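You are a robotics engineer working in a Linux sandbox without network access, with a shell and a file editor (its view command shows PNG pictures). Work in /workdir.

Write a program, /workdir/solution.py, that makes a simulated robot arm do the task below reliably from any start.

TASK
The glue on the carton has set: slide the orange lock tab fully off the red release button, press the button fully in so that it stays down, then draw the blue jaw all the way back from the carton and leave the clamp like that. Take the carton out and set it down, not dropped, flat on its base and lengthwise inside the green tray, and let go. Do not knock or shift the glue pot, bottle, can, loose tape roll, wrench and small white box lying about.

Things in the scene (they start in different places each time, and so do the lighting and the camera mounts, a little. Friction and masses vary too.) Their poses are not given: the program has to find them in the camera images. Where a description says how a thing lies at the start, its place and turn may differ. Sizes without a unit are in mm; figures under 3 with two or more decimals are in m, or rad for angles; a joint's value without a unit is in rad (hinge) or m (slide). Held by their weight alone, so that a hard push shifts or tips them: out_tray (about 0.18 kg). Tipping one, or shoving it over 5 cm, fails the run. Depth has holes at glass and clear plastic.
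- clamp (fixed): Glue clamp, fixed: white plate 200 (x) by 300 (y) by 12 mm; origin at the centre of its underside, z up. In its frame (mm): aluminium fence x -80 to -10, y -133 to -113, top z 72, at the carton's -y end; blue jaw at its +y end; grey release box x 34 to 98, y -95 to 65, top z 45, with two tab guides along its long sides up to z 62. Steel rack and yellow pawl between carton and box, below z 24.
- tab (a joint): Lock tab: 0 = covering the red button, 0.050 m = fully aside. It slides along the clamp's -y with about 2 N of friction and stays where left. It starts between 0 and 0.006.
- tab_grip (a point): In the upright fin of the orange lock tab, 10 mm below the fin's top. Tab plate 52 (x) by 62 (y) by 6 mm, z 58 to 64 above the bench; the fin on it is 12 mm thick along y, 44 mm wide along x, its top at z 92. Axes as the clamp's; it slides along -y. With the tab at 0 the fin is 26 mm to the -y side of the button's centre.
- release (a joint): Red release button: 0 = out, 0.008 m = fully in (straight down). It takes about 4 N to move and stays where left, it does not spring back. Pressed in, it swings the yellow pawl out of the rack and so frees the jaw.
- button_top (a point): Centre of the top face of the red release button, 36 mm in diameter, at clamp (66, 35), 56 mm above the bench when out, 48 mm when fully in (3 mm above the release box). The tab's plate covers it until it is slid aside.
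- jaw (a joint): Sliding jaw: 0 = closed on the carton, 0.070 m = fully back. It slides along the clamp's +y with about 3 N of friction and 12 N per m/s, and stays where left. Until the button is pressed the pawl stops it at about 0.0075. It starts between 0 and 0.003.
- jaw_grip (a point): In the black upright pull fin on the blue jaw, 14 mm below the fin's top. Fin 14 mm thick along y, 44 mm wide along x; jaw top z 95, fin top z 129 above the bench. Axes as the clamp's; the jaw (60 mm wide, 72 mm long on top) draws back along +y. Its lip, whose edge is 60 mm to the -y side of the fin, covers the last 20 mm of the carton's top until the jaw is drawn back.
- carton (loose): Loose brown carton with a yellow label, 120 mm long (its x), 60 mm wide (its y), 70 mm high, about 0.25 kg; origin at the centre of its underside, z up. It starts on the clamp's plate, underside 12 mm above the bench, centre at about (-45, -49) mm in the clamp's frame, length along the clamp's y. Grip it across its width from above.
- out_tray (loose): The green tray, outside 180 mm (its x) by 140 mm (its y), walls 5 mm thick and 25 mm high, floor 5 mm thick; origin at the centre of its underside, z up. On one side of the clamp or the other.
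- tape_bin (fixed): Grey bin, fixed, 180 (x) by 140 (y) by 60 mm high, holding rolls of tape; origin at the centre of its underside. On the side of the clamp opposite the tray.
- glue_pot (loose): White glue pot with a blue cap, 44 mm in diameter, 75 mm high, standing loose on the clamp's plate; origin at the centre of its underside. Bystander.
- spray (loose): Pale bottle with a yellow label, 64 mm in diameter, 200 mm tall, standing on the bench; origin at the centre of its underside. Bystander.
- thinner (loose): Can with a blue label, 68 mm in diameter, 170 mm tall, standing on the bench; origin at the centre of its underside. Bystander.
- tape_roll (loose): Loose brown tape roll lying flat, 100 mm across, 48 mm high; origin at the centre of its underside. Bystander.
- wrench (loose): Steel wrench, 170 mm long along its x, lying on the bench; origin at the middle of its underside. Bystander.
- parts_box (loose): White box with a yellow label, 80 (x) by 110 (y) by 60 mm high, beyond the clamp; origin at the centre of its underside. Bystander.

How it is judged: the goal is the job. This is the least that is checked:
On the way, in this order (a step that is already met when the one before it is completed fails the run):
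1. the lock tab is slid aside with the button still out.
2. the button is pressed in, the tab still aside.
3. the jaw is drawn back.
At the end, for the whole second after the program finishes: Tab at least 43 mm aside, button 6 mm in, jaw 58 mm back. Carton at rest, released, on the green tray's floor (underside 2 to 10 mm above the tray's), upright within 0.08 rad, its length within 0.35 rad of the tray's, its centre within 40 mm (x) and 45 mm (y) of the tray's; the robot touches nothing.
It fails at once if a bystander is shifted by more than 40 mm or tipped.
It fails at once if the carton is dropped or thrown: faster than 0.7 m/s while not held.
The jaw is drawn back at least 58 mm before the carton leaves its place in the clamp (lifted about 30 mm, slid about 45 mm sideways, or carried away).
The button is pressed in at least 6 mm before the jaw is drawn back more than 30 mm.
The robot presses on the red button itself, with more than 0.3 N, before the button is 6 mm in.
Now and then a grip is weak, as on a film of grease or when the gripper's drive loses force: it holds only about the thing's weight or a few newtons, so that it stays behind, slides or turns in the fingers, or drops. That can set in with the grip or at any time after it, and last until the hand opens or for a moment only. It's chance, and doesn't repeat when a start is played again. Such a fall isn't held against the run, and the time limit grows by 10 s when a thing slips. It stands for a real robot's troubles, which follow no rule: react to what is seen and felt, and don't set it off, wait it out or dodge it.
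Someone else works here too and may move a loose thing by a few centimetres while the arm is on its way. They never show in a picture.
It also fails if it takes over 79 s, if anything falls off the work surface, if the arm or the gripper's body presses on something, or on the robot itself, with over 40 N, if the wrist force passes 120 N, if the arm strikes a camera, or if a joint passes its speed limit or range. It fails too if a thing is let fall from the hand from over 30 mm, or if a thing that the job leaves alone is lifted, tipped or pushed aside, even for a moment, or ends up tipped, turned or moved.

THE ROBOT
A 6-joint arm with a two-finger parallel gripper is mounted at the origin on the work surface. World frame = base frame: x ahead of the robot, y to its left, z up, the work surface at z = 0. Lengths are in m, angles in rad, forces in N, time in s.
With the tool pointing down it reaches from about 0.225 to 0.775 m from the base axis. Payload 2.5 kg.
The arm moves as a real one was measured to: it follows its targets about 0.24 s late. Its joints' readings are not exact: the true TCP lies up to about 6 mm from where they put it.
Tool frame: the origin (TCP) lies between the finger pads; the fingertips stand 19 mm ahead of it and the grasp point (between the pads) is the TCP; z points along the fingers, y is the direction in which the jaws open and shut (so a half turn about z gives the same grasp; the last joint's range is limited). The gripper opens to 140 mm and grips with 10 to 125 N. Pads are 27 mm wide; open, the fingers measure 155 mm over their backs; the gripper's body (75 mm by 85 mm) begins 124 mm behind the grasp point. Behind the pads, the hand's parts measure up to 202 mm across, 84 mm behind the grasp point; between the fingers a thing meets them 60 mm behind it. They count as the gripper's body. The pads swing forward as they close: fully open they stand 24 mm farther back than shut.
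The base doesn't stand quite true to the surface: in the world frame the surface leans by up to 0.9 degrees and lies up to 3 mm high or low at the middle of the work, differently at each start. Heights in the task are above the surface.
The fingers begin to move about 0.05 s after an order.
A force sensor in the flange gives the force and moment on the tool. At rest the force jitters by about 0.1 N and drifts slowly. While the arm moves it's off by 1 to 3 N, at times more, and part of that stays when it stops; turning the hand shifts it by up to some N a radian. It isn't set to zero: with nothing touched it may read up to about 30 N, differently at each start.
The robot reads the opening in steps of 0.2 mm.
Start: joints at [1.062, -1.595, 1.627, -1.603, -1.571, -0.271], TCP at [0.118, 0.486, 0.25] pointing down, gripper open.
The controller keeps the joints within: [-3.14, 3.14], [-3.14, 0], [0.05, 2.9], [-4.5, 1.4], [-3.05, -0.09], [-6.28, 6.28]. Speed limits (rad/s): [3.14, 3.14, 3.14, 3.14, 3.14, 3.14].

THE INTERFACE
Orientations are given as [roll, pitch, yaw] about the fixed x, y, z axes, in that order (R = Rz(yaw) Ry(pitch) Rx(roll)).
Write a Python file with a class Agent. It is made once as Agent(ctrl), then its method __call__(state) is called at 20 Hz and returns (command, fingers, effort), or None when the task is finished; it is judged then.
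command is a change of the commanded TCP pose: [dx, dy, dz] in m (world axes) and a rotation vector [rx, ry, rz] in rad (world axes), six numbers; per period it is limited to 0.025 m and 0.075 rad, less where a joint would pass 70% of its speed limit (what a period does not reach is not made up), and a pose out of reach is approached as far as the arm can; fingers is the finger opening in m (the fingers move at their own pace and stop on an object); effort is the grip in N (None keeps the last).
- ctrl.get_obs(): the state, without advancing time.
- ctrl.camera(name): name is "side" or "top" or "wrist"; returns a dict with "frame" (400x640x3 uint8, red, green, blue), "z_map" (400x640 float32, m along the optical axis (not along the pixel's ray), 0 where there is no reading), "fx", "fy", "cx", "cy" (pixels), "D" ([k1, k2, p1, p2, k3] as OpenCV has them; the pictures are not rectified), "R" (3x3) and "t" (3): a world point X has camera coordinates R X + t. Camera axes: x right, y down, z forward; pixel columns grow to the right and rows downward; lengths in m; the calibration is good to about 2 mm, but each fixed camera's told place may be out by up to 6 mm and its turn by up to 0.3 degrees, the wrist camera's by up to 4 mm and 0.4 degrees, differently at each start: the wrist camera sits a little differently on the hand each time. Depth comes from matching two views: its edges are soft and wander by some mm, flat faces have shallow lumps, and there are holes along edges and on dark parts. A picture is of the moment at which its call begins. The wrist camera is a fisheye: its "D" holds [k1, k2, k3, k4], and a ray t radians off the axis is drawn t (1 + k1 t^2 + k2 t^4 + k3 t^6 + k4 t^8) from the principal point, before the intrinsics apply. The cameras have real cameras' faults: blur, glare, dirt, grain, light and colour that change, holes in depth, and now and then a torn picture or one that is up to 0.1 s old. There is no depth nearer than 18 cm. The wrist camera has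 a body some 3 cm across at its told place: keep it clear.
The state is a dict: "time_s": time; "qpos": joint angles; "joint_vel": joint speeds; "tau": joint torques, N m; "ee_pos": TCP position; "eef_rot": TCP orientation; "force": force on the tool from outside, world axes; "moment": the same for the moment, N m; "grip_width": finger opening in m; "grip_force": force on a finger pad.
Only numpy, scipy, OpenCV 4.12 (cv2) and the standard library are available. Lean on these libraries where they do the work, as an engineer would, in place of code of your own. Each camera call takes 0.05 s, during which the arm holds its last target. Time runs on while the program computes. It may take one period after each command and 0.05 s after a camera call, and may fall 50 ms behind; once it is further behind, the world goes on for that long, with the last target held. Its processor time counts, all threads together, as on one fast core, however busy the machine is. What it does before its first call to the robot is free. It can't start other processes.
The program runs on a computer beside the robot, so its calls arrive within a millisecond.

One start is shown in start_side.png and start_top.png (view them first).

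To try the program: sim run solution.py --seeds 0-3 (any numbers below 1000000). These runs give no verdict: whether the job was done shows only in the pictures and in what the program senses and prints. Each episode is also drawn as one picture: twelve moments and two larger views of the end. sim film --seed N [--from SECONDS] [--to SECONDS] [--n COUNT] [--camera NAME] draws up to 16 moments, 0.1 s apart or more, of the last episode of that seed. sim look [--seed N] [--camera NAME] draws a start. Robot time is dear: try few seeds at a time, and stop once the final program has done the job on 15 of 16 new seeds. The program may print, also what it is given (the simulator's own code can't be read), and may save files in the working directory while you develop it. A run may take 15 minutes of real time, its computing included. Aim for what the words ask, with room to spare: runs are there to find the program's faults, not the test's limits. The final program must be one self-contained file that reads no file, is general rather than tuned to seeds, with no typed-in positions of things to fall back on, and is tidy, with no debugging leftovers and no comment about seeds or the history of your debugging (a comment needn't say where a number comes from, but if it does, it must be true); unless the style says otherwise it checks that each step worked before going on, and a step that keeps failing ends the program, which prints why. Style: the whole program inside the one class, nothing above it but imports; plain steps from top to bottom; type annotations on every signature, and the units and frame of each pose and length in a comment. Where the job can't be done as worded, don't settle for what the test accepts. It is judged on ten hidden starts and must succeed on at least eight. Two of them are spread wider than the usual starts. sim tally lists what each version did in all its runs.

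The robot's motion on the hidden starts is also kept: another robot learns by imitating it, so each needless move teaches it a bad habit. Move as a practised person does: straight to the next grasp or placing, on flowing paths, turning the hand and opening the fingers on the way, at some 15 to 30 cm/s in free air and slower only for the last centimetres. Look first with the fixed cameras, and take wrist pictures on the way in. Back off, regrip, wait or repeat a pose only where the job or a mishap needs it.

View /workdir/start_side.png

View /workdir/start_top.png

```bash
cd /workdir; ls -la; sim --help; sim run --help; sim look --help; nproc; python3 -V
```

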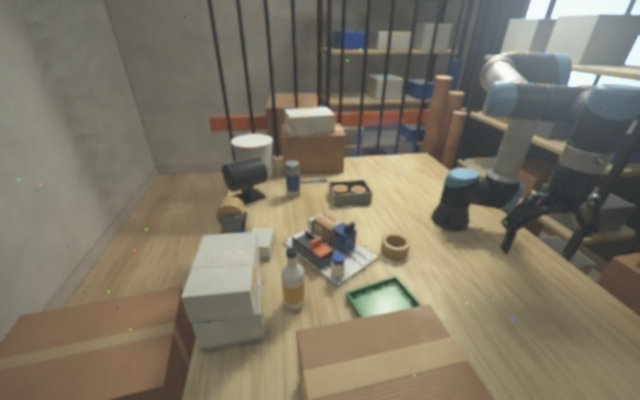

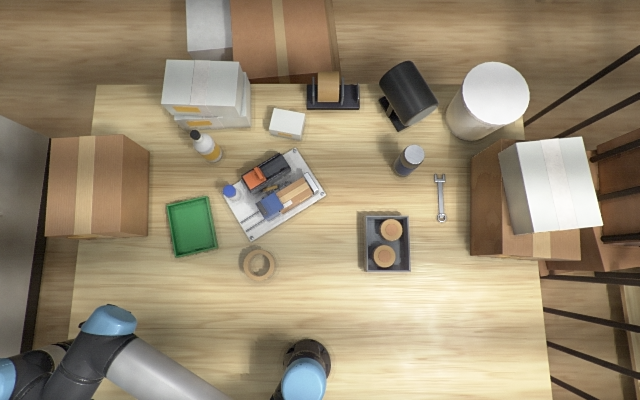

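```text
total 640
drwxr-xr-x  3 agent agent   4096 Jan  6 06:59 .
drwxr-xr-x 23 root  root    4096 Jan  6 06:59 ..
drwxr-xr-x  2 agent agent   4096 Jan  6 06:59 pics
-rw-r--r--  1 agent agent 300458 Jan  1  1970 start_side.png
-rw-r--r--  1 agent agent 339637 Jan  1  1970 start_top.png
usage: sim [-h] {run,look,film,tally} ...

positional arguments:
  {run,look,film,tally}

options:
  -h, --help            show this help message and exit
usage: sim run [-h] [--seeds SEEDS] [--film] program

positional arguments:
  program

options:
  -h, --help     show this help message and exit
  --seeds SEEDS
  --film
usage: sim look [-h] [--seed SEED] [--camera CAMERA]

options:
  -h, --help       show this help message and exit
  --seed SEED
  --camera CAMERA
4
Python 3.13.15
```

```bash
cd /workdir; sim film --help; sim tally; for s in 1 2 3 4 5 6; do sim look --seed $s --camera top; done; sim look --seed 1 --camera wrist; ls pics; python3 -c "import matplotlib, PIL"
```

```text
usage: sim film [-h] [--seed SEED] [--from START] [--to STOP] [--n N]
                [--camera CAMERA]

options:
  -h, --help       show this help message and exit
  --seed SEED
  --from START
  --to STOP
  --n N
  --camera CAMERA
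no runs yet
picture: /workdir/pics/look_1.png
picture: /workdir/pics/look_2.png
picture: /workdir/pics/look_3.png
picture: /workdir/pics/look_4.png
picture: /workdir/pics/look_5.png
picture: /workdir/pics/look_6.png
picture: /workdir/pics/look_7.png
look_1.png
look_2.png
look_3.png
look_4.png
look_5.png
look_6.png
look_7.png
Traceback (most recent call last):
  File "<string>", line 1, in <module>
    import matplotlib, PIL
ModuleNotFoundError: No module named 'matplotlib'
```

```bash
cd /workdir; python3 -c "
import cv2,numpy as np
ims=[cv2.imread(f'pics/look_{i}.png') for i in range(1,7)]
print(ims[0].shape)
cv2.imwrite('m.png',np.vstack([np.hstack(ims[i:i+2]) for i in (0,2,4)]))"
```

View /workdir/m.png

View /workdir/pics/look_7.png

```text
(400, 640, 3)
```

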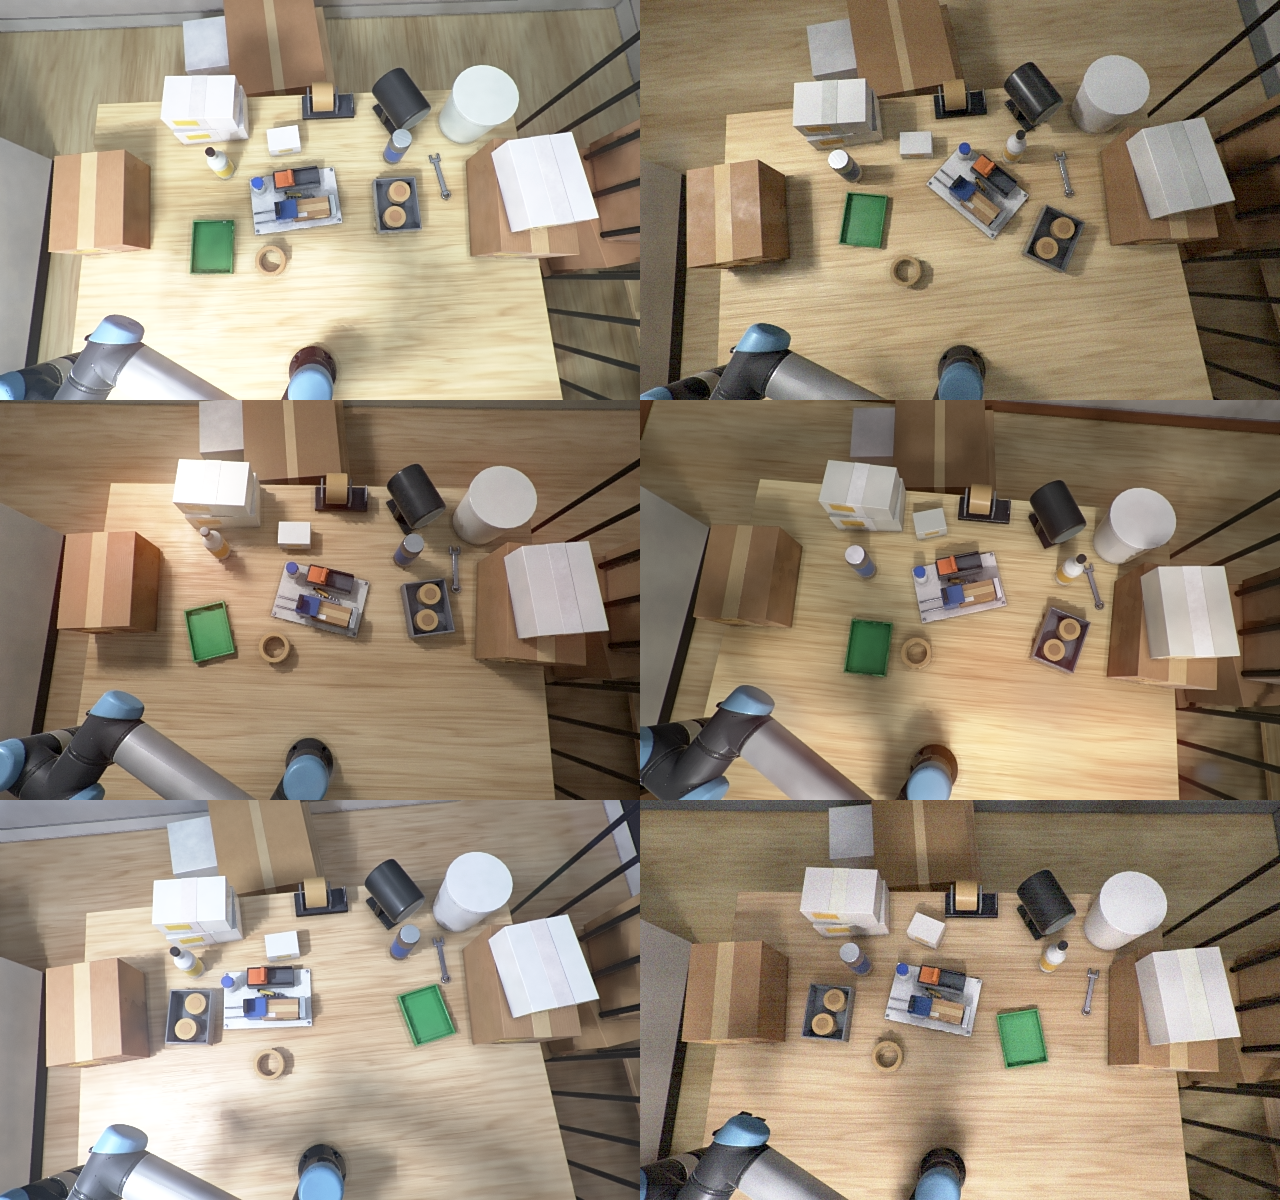

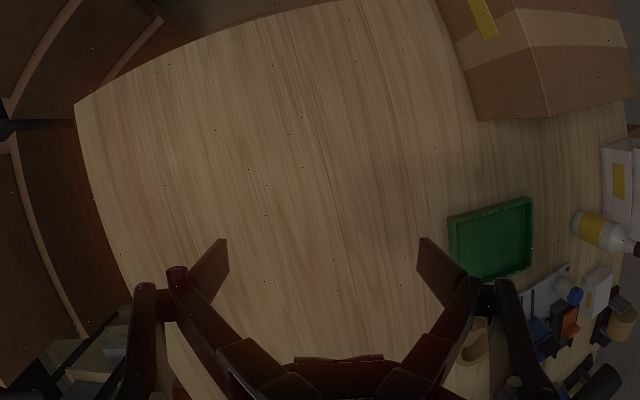

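```bash
cd /workdir; mkdir -p data; cat > dump.py <<'E'
import pickle, os, numpy as np
class Agent:
    def __init__(s, ctrl): s.c=ctrl
    def __call__(s, st):
        d={n:s.c.camera(n) for n in ('top','side','wrist')}
        d['top2']=s.c.camera('top'); d['st']=st
        k=0
        while os.path.exists(f'/workdir/data/s{k}.pkl'): k+=1
        pickle.dump(d,open(f'/workdir/data/s{k}.pkl','wb'))
        np.set_printoptions(precision=4,suppress=True)
        print(k,st)
        for n in ('top','side','wrist'):
            c=d[n]; print(n,{a:b for a,b in c.items() if a not in('frame','z_map')}, -c['R'].T@c['t'])
        return None
E
time sim run dump.py --seeds 0-7 | head -90; ls data
```

```text
seed 0: ran (1.5 s)
  peaks (forces smoothed over 0.04 s; joint_speed as a share of its limit): {'wrist_N': 0.04, 'joint_speed': 0.0}
  printed:
    3 {'time_s': 0.0, 'qpos': array([ 1.0617, -1.5945,  1.6272, -1.6035, -1.5708, -0.2713]), 'joint_vel': array([ 0.0006,  0.    , -0.0014, -0.0011, -0.0006, -0.0003]), 'tau': array([  0.0129, -23.0594, -23.6721,  -2.6136,  -0.0026,   0.0016]), 'ee_pos': array([0.1178, 0.4859, 0.2502]), 'eef_rot': array([ 3.1416, -0.    ,  1.333 ]), 'force': array([ 2.9453,  4.8116, -8.0052]), 'moment': array([ 0.1263, -0.1695, -0.0548]), 'grip_force': 0.0, 'grip_width': 0.140008}
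    top {'fx': 361.84166666666664, 'fy': 361.3666666666667, 'cx': 319.43333333333334, 'cy': 198.23333333333332, 'D': array([-0.0513,  0.063 , -0.0003,  0.0013, -0.0217]), 'R': array([[-0.0254, -0.9996, -0.0105],
           [-0.9774,  0.027 , -0.2095],
           [ 0.2097,  0.005 , -0.9777]]), 't': array([-0.038 ,  0.5488,  1.123 ])} [ 0.3    -0.0584  1.2126]
    side {'fx': 291.93333333333334, 'fy': 291.93333333333334, 'cx': 324.3, 'cy': 207.9, 'D': array([0., 0., 0., 0., 0.]), 'R': array([[-0.9871,  0.1587,  0.0198],
           [ 0.0654,  0.5139, -0.8554],
           [-0.146 , -0.843 , -0.5177]]), 't': array([0.5409, 0.071 , 1.2287])} [0.7087 0.9135 0.686 ]
    wrist {'fx': 300.204, 'fy': 300.412, 'cx': 310.648, 'cy': 212.256, 'D': array([-0.0229,  0.0004, -0.0008, -0.0002]), 'R': array([[ 0.972 , -0.235 ,  0.0006],
           [-0.2286, -0.945 ,  0.234 ],
           [-0.0544, -0.2275, -0.9722]]), 't': array([0.0124, 0.4559, 0.5776])} [0.1236 0.5652 0.4549]
seed 1: ran (1.5 s)
  peaks (forces smoothed over 0.04 s; joint_speed as a share of its limit): {'wrist_N': 0.03, 'joint_speed': 0.0}
  printed:
    2 {'time_s': 0.0, 'qpos': array([ 1.0617, -1.5945,  1.6272, -1.6035, -1.5708, -0.2713]), 'joint_vel': array([-0.0001,  0.0002, -0.0011, -0.0002,  0.0014,  0.0012]), 'tau': array([ -0.3506, -22.4654, -23.7061,  -2.6398,  -0.0096,   0.0036]), 'ee_pos': array([0.1178, 0.4859, 0.2502]), 'eef_rot': array([ 3.1416, -0.    ,  1.333 ]), 'force': array([ 0.4819, -5.1925, -2.0806]), 'moment': array([-0.0516,  0.0189, -0.0494]), 'grip_force': 0.0, 'grip_width': 0.140008}
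    top {'fx': 361.84166666666664, 'fy': 361.3666666666667, 'cx': 319.43333333333334, 'cy': 198.23333333333332, 'D': array([-0.0513,  0.063 , -0.0003,  0.0013, -0.0217]), 'R': array([[-0.0403, -0.9992, -0.0071],
           [-0.978 ,  0.0409, -0.2045],
           [ 0.2046, -0.0013, -0.9788]]), 't': array([-0.0162,  0.544 ,  1.1478])} [ 0.2966 -0.037   1.2346]
    side {'fx': 291.93333333333334, 'fy': 291.93333333333334, 'cx': 324.3, 'cy': 207.9, 'D': array([0., 0., 0., 0., 0.]), 'R': array([[-0.9828,  0.1845, -0.0072],
           [ 0.1011,  0.5049, -0.8572],
           [-0.1545, -0.8432, -0.5149]]), 't': array([0.5366, 0.0454, 1.2527])} [0.7163 0.9345 0.6877]
    wrist {'fx': 300.204, 'fy': 300.412, 'cx': 310.648, 'cy': 212.256, 'D': array([-0.0229,  0.0004, -0.0008, -0.0002]), 'R': array([[ 0.972 , -0.235 ,  0.0006],
           [-0.2286, -0.945 ,  0.234 ],
           [-0.0544, -0.2275, -0.9722]]), 't': array([0.0124, 0.4559, 0.5776])} [0.1236 0.5652 0.4549]
seed 2: ran (1.5 s)
  peaks (forces smoothed over 0.04 s; joint_speed as a share of its limit): {'wrist_N': 0.04, 'joint_speed': 0.0}
  printed:
    0 {'time_s': 0.0, 'qpos': array([ 1.0617, -1.5945,  1.6272, -1.6035, -1.5708, -0.2713]), 'joint_vel': array([-0.001 , -0.0007, -0.0006,  0.0014, -0.    , -0.0006]), 'tau': array([  0.1003, -23.2057, -23.6627,  -2.6073,   0.0007,  -0.0028]), 'ee_pos': array([0.1178, 0.4859, 0.2502]), 'eef_rot': array([ 3.1416, -0.    ,  1.333 ]), 'force': array([-0.2278, -1.4808, -7.031 ]), 'moment': array([ 0.0486,  0.1005, -0.022 ]), 'grip_force': 0.0, 'grip_width': 0.140008}
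    top {'fx': 361.84166666666664, 'fy': 361.3666666666667, 'cx': 319.43333333333334, 'cy': 198.23333333333332, 'D': array([-0.0513,  0.063 , -0.0003,  0.0013, -0.0217]), 'R': array([[-0.106 , -0.9943, -0.008 ],
           [-0.9708,  0.1052, -0.2154],
           [ 0.215 , -0.0151, -0.9765]]), 't': array([0.0064, 0.551 , 1.1457])} [ 0.2893 -0.0344  1.2375]
    side {'fx': 291.93333333333334, 'fy': 291.93333333333334, 'cx': 324.3, 'cy': 207.9, 'D': array([0., 0., 0., 0., 0.]), 'R': array([[-0.9889,  0.1488,  0.0038],
           [ 0.0766,  0.5307, -0.8441],
           [-0.1276, -0.8344, -0.5362]]), 't': array([0.554 , 0.0632, 1.253 ])} [0.7029 0.9295 0.7231]
    wrist {'fx': 300.204, 'fy': 300.412, 'cx': 310.648, 'cy': 212.256, 'D': array([-0.0229,  0.0004, -0.0008, -0.0002]), 'R': array([[ 0.972 , -0.235 ,  0.0006],
           [-0.2286, -0.945 ,  0.234 ],
           [-0.0544, -0.2275, -0.9722]]), 't': array([0.0124, 0.4559, 0.5776])} [0.1236 0.5651 0.4549]
seed 3: ran (1.5 s)
  peaks (forces smoothed over 0.04 s; joint_speed as a share of its limit): {'wrist_N': 0.02, 'joint_speed': 0.0}
  printed:
    1 {'time_s': 0.0, 'qpos': array([ 1.0617, -1.5945,  1.6272, -1.6035, -1.5708, -0.2713]), 'joint_vel': array([-0.0007,  0.0006, -0.0002,  0.0013, -0.0006, -0.001 ]), 'tau': array([  0.4207, -23.2425, -23.66  ,  -2.6013,   0.0288,  -0.0006]), 'ee_pos': array([0.1178, 0.4859, 0.2502]), 'eef_rot': array([ 3.1416, -0.    ,  1.333 ]), 'force': array([2.4552, 0.3952, 1.0205]), 'moment': array([ 0.0084, -0.0346, -0.0134]), 'grip_force': 0.0, 'grip_width': 0.140008}
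    top {'fx': 361.84166666666664, 'fy': 361.3666666666667, 'cx': 319.43333333333334, 'cy': 198.23333333333332, 'D': array([-0.0513,  0.063 , -0.0003,  0.0013, -0.0217]), 'R': array([[ 0.0232, -0.9997, -0.01  ],
           [-0.9799, -0.0207, -0.1984],
           [ 0.1981,  0.0144, -0.9801]]), 't': array([-0.0372,  0.5258,  1.1504])} [ 0.2882 -0.0428  1.2314]
    side {'fx': 291.93333333333334, 'fy': 291.93333333333334, 'cx': 324.3, 'cy': 207.9, 'D': array([0., 0., 0., 0., 0.]), 'R': array([[-0.9875,  0.1574, -0.007 ],
           [ 0.0838,  0.4869, -0.8694],
           [-0.1335, -0.8591, -0.494 ]]), 't': array([0.5262, 0.0769, 1.2343])} [0.6779 0.9401 0.6803]
    wrist {'fx': 300.204, 'fy': 300.412, 'cx': 310.648, 'cy': 212.256, 'D': array([-0.0229,  0.0004, -0.0008, -0.0002]), 'R': array([[ 0.972 , -0.235 ,  0.0006],
           [-0.2286, -0.945 ,  0.234 ],
           [-0.0544, -0.2275, -0.9722]]), 't': array([0.0124, 0.4559, 0.5776])} [0.1236 0.5652 0.4549]
seed 4: ran (1.5 s)
  peaks (forces smoothed over 0.04 s; joint_speed as a share of its limit): {'wrist_N': 0.03, 'joint_speed': 0.0}
  printed:
    5 {'time_s': 0.0, 'qpos': array([ 1.0617, -1.5945,  1.6272, -1.6035, -1.5708, -0.2713]), 'joint_vel': array([-0.0004,  0.0003, -0.0001, -0.0007, -0.0003, -0.    ]), 'tau': array([ -0.2571, -22.4805, -23.7106,  -2.6386,  -0.0091,  -0.0021]), 'ee_pos': array([0.1178, 0.4859, 0.2502]), 'eef_rot': array([ 3.1416, -0.    ,  1.333 ]), 'force': array([-6.5698, -0.918 , -1.7754]), 'moment': array([-0.0078,  0.2054, -0.0689]), 'grip_force': 0.0, 'grip_width': 0.140008}
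    top {'fx': 361.84166666666664, 'fy': 361.3666666666667, 'cx': 319.43333333333334, 'cy': 198.23333333333332, 'D': array([-0.0513,  0.063 , -0.0003,  0.0013, -0.0217]), 'R': array([[ 0.0879, -0.9961,  0.0036],
           [-0.9735, -0.0866, -0.2115],
           [ 0.211 ,  0.0151, -0.9774]]), 't': array([-0.0772,  0.5447,  1.1485])} [ 0.2947 -0.047   1.238 ]
    side {'fx': 291.93333333333334, 'fy': 291.93333333333334, 'cx': 324.3, 'cy': 207.9, 'D': array([0., 0., 0., 0., 0.]), 'R': array([[-0.9785,  0.2057,  0.0156],
           [ 0.0935,  0.5095, -0.8554],
           [-0.1839, -0.8355, -0.5178]]), 't': array([0.5159, 0.0717, 1.2568])} [0.7292 0.9075 0.704 ]
    wrist {'fx': 300.204, 'fy': 300.412, 'cx': 310.648, 'cy': 212.256, 'D': array([-0.0229,  0.0004, -0.0008, -0.0002]), 'R': array([[ 0.972 , -0.235 ,  0.0006],
           [-0.2286, -0.945 ,  0.234 ],
           [-0.0544, -0.2275, -0.9722]]), 't': array([0.0124, 0.4559, 0.5776])} [0.1236 0.5652 0.4549]
seed 5: ran (1.5 s)
  peaks (forces smoothed over 0.04 s; joint_speed as a share of its limit): {'wrist_N': 0.03, 'joint_speed': 0.0}
  printed:
    6 {'time_s': 0.0, 'qpos': array([ 1.0617, -1.5945,  1.6272, -1.6035, -1.5708, -0.2713]), 'joint_vel': array([ 0.0001,  0.0012, -0.0005, -0.0009,  0.0005, -0.0001]), 'tau': array([  0.0267, -23.2466, -23.6644,  -2.6025,  -0.011 ,   0.0018]), 'ee_pos': array([0.1178, 0.4859, 0.2502]), 'eef_rot': array([ 3.1416, -0.    ,  1.333 ]), 'force': array([ 0.7478, -5.5308, -1.2092]), 'moment': array([-0.3263, -0.0944,  0.2234]), 'grip_force': 0.0, 'grip_width': 0.140008}
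    top {'fx': 361.84166666666664, 'fy': 361.3666666666667, 'cx': 319.43333333333334, 'cy': 198.23333333333332, 'D': array([-0.0513,  0.063 , -0.0003,  0.0013, -0.0217]), 'R': array([[-0.1065, -0.9942, -0.0158],
           [-0.9729,  0.1075, -0.2046],
           [ 0.2051, -0.0064, -0.9787]]), 't': array([0.0083, 0.5397, 1.1343])} [ 0.2934 -0.0425  1.2208]
    side {'fx': 291.93333333333334, 'fy': 291.93333333333334, 'cx': 324.3, 'cy': 207.9, 'D': array([0., 0., 0., 0., 0.]), 'R': array([[-0.9846,  0.1737, -0.0202],
           [ 0.1069,  0.5064, -0.8557],
           [-0.1384, -0.8446, -0.5171]]), 't': array([0.5337, 0.0637, 1.2399])} [0.6902 0.9223 0.7065]
    wrist {'fx': 300.204, 'fy': 300.412, 'cx': 310.648, 'cy': 212.256, 'D': array([-0.0229,  0.0004, -0.0008, -0.0002]), 'R': array([[ 0.972 , -0.235 ,  0.0006],
           [-0.2286, -0.945 ,  0.234 ],
           [-0.0544, -0.2275, -0.9722]]), 't': array([0.0124, 0.4559, 0.5776])} [0.1236 0.5651 0.4549]
seed 6: ran (1.5 s)
  peaks (forces smoothed over 0.04 s; joint_speed as a share of its limit): {'wrist_N': 0.02, 'joint_speed': 0.0}
  printed:
    4 {'time_s': 0.0, 'qpos': array([ 1.0617, -1.5945,  1.6272, -1.6035, -1.5708, -0.2713]), 'joint_vel': array([-0.0003,  0.0011, -0.0005, -0.0003, -0.0012,  0.0009]), 'tau': array([ -0.2978, -22.6366, -23.6984,  -2.6277,  -0.0103,   0.0016]), 'ee_pos': array([0.1178, 0.4859, 0.2502]), 'eef_rot': array([ 3.1416, -0.    ,  1.333 ]), 'force': array([-2.161 ,  6.6725,  0.6726]), 'moment': array([0.1784, 0.0451, 0.0842]), 'grip_force': 0.0, 'grip_width': 0.140008}
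    top {'fx': 361.84166666666664, 'fy': 361.3666666666667, 'cx': 319.43333333333334, 'cy': 198.23333333333332, 'D': array([-0.0513,  0.063 , -0.0003,  0.0013, -0.0217]), 'R': array([[ 0.0103, -0.9999, -0.0011],
           [-0.983 , -0.01  , -0.1836],
           [ 0.1835,  0.003 , -0.983 ]]), 't': array([-0.058 ,  0.5523,  1.1466])} [ 0.333  -0.0559  1.2284]
    side {'fx': 291.93333333333334, 'fy': 291.93333333333334, 'cx': 324.3, 'cy': 207.9, 'D': array([0., 0., 0., 0., 0.]), 'R': array([[-0.9838,  0.1767,  0.0311],
           [ 0.0619,  0.4971, -0.8655],
           [-0.1684, -0.8495, -0.4999]]), 't': array([0.5204, 0.0975, 1.2476])} [0.7161 0.9195 0.6919]
    wrist {'fx': 300.204, 'fy': 300.412, 'cx': 310.648, 'cy': 212.256, 'D': array([-0.0229,  0.0004, -0.0008, -0.0002]), 'R': array([[ 0.972 , -0.235 ,  0.0006],
           [-0.2286, -0.945 ,  0.234 ],
s0.pkl
s1.pkl
s2.pkl
s3.pkl
s4.pkl
s5.pkl
s6.pkl
s7.pkl

real	0m9.626s
user	0m0.023s
sys	0m0.012s
```

```bash
cd /workdir; cat > lib.py <<'E'
import pickle, cv2, numpy as np
np.set_printoptions(precision=4,suppress=True,linewidth=160)
def cloud(c,fish=False):
    K=np.array([[c['fx'],0,c['cx']],[0,c['fy'],c['cy']],[0,0,1]])
    u,v=np.meshgrid(np.arange(640.),np.arange(400.))
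    p=np.stack([u,v],-1).reshape(-1,1,2)
    n=(cv2.fisheye.undistortPoints(p,K,np.array(c['D'])) if fish else cv2.undistortPoints(p,K,np.array(c['D']))).reshape(400,640,2)
    P=np.dstack([n,np.ones((400,640))])*c['z_map'][...,None]
    return (P-c['t'])@c['R']
E
cat > v1.py <<'E'
from lib import *
rows=[]
for k in range(4):
    d=pickle.load(open(f'data/s{k}.pkl','rb')); c=d['top']
    P=cloud(c); z=P[...,2].copy()
    im=cv2.applyColorMap(np.clip((z+.02)/.16*255,0,255).astype(np.uint8),cv2.COLORMAP_TURBO); im[c['z_map']==0]=0
    sl=np.s_[120:290,170:470]
    rows.append(np.hstack([cv2.resize(x[sl],None,fx=2.5,fy=2.5,interpolation=cv2.INTER_NEAREST) for x in (c['frame'][...,::-1],im)]))
cv2.imwrite('m.png',np.vstack(rows))
E
python3 v1.py
```

View /workdir/m.png

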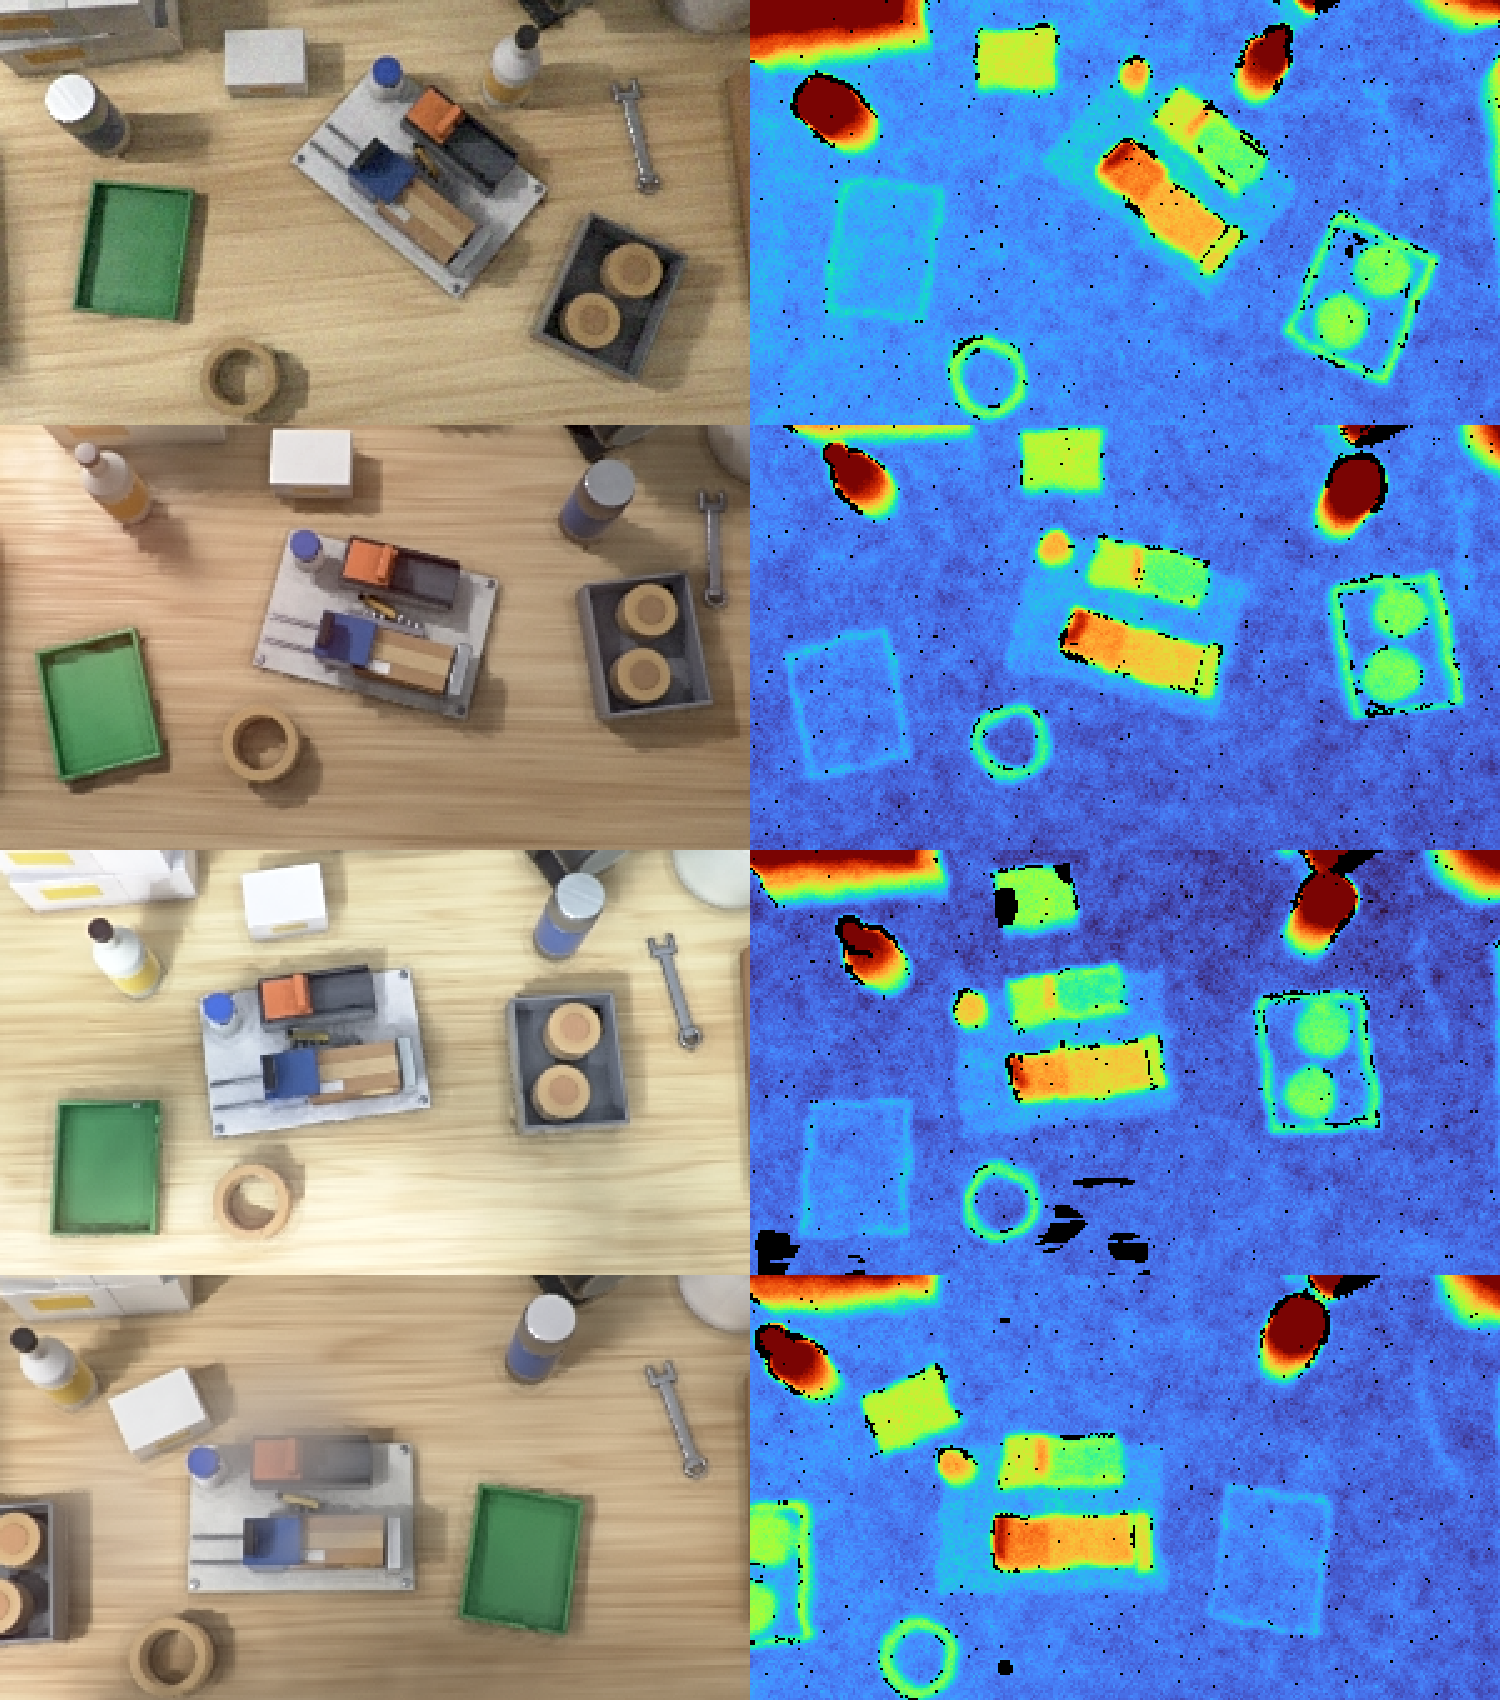

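```bash
cd /workdir; cat > p1.py <<'E'
from lib import *
import time
from scipy.optimize import least_squares
def boxes(tab=.003,jaw=.0015,carton=True):
    B=[(-100,100,-150,150,12),(-80,-10,-133,-113,72),(34,98,-95,65,45),(34,40,-95,65,62),(92,98,-95,65,62),
       (40,92,3-tab*1e3,65-tab*1e3,64),(44,88,3-tab*1e3,15-tab*1e3,92),(-75,-15,-9+jaw*1e3,63+jaw*1e3,95),(-67,-23,44+jaw*1e3,58+jaw*1e3,129),(-75,-15,-109,11,82)]
    return np.array(B)/1e3
def sdf(p,B):
    dx=np.abs(p[:,0,None]-(B[:,0]+B[:,1])/2)-(B[:,1]-B[:,0])/2
    dy=np.abs(p[:,1,None]-(B[:,2]+B[:,3])/2)-(B[:,3]-B[:,2])/2
    dz=p[:,2,None]-B[:,4]
    d=np.sqrt(np.maximum(dx,0)**2+np.maximum(dy,0)**2+np.maximum(dz,0)**2)+np.minimum(np.maximum(np.maximum(dx,dy),dz),0)
    return np.minimum(d.min(1),p[:,2])
def local(p,q):
    c,s=np.cos(q[3]),np.sin(q[3]); return (p-q[:3])@np.array([[c,-s,0],[s,c,0],[0,0,1]])
def find(c):
    P=cloud(c)[c['z_map']>0]
    P=P[(P[:,0]>.15)&(P[:,0]<.85)&(abs(P[:,1])<.5)]
    F=P[abs(P[:,2])<.025][::10]; A=np.c_[F[:,:2],np.ones(len(F))]
    pl=least_squares(lambda w:A@w-F[:,2],np.zeros(3),loss='cauchy',f_scale=.002).x
    P[:,2]-=P[:,:2]@pl[:2]+pl[2]
    g=.005; H=np.zeros((140,200),np.float32); W=H.copy()
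    ij=((P[:,:2]-[.15,-.5])/g).astype(int)
    np.maximum.at(H,tuple(ij.T),np.minimum(P[:,2],.14)); W[tuple(ij.T)]=1
    u=np.stack(np.meshgrid(*[np.arange(-34,35)*g]*2,indexing='ij'),-1).reshape(-1,2)
    best=[]
    B=boxes()
    for yaw in np.arange(-np.pi,np.pi,.1):
        l=local(np.c_[u,0*u[:,0]],np.array([0,0,0,yaw]))
        ins=(l[:,0,None]>B[:,0])&(l[:,0,None]<B[:,1])&(l[:,1,None]>B[:,2])&(l[:,1,None]<B[:,3])
        T=(ins*B[:,4]).max(1).reshape(69,69).astype(np.float32)
        r=cv2.matchTemplate(H,T,cv2.TM_SQDIFF,mask=(T>0).astype(np.float32))/(T>0).sum()
        m,_,(j,i),_=cv2.minMaxLoc(r); best.append((m**.5,.15+(i+34.5)*g,-.5+(j+34.5)*g,yaw))
    best.sort(); b=best[0]; other=min(x[0] for x in best if abs(x[3]-b[3])>.5)
    q=np.array([b[1],b[2],0,b[3]]); l=local(P,q); S=P[(abs(l[:,0])<.11)&(abs(l[:,1])<.16)][::2]
    r=least_squares(lambda q:sdf(local(S,q),B),q,loss='cauchy',f_scale=.003,x_scale=[1,1,1,10])
    print(np.array(b),round(other,4),r.x,pl,r.nfev,np.mean(abs(r.fun)<.005))
    return r.x,pl,P
if __name__=='__main__':
  for k in range(8):
    d=pickle.load(open(f'data/s{k}.pkl','rb'))
    t=time.process_time(); q,pl,P=find(d['top']); t=time.process_time()-t
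    l=local(P,q); T=l[(l[:,2]>.1)&(np.hypot(l[:,0]-.066,l[:,1])<.25)&(l[:,0]>.05)]
    print('   t',t,'tall nearest', T[np.argmin(np.hypot(T[:,0]-.066,T[:,1]))] if len(T) else None)
    find(d['top2'])
E
python3 p1.py
```

```text
[ 0.0195  0.5825 -0.1175 -0.8416] 0.0296 [ 0.5837 -0.1161 -0.0004 -0.8165] [0.0056 0.0105 0.0057] 17 0.8142753095411508
   t 0.24513753000000005 tall nearest [ 0.1488 -0.0092  0.1015]
[ 0.0194  0.5825 -0.1175 -0.8416] 0.0297 [ 0.5839 -0.1168 -0.0001 -0.8076] [0.0065 0.0103 0.0052] 11 0.8215962441314554
[ 0.0189  0.5325 -0.0275 -0.2416] 0.0292 [ 0.5348 -0.0282 -0.0001 -0.2387] [ 0.0148  0.0015 -0.006 ] 14 0.8095572733661279
   t 0.22783703999999982 tall nearest [ 0.1922 -0.2149  0.1153]
[ 0.0179  0.5325 -0.0275 -0.2416] 0.0294 [ 0.5347 -0.0278 -0.0005 -0.234 ] [ 0.0162  0.0018 -0.0065] 11 0.7957402234636871
[0.0197 0.5525 0.0425 0.0584] 0.0294 [0.5521 0.0474 0.0002 0.0878] [-0.0144  0.0035  0.0064] 13 0.8157706093189964
   t 0.22024891999999996 tall nearest [0.1344 0.1993 0.1014]
[0.0199 0.5525 0.0425 0.0584] 0.0292 [ 0.5518  0.0467 -0.      0.0739] [-0.0143  0.0041  0.0064] 12 0.8171122994652407
[0.0186 0.4975 0.0475 0.0584] 0.0295 [0.4993 0.0488 0.0003 0.0014] [-0.001   0.01    0.0047] 10 0.8296098699566522
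   t 0.21668762000000008 tall nearest None
[0.0192 0.4975 0.0475 0.0584] 0.0293 [ 0.499   0.0491  0.0004 -0.0017] [-0.0005  0.0098  0.0045] 12 0.8280725319006045
[ 0.0191  0.5575  0.0375 -0.1416] 0.0298 [ 0.561   0.0371  0.0002 -0.1829] [-0.0099  0.0007  0.0042] 10 0.8179908995449773
   t 0.20817777999999976 tall nearest [0.0699 0.2305 0.1098]
[ 0.0201  0.5625  0.0375 -0.1416] 0.0296 [ 0.5616  0.0371  0.0003 -0.1829] [-0.0094  0.0003  0.0039] 28 0.8057040998217468
[ 0.0194  0.6025 -0.0225  0.2584] 0.0289 [ 0.6034 -0.0197 -0.0005  0.2895] [-0.0088 -0.0012  0.0026] 15 0.8151815181518152
   t 0.21704623000000023 tall nearest None
[ 0.019   0.6025 -0.0225  0.2584] 0.0287 [ 0.6037 -0.0207 -0.0008  0.2898] [-0.0086 -0.0013  0.0025] 12 0.8045638571954361
[ 0.0195  0.5625  0.1225 -0.0416] 0.029 [ 0.5673  0.1276  0.0001 -0.0688] [ 0.      0.0134 -0.0028] 25 0.7995169082125604
   t 0.24743213000000042 tall nearest [0.2129 0.104  0.1185]
[ 0.0199  0.5625  0.1225 -0.0416] 0.0283 [ 0.5682  0.1283  0.0002 -0.0749] [-0.0006  0.0126 -0.0024] 16 0.8125219838199086
[ 0.0186  0.5025  0.0975 -0.1416] 0.0292 [ 0.5049  0.1016 -0.0004 -0.1749] [ 0.0127  0.0123 -0.0063] 18 0.8145491803278688
   t 0.23372892899999975 tall nearest [0.131  0.1937 0.1039]
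[ 0.0189  0.5025  0.1025 -0.1416] 0.0291 [ 0.5056  0.1027 -0.0005 -0.1644] [ 0.0126  0.0128 -0.0062] 9 0.8227848101265823
```

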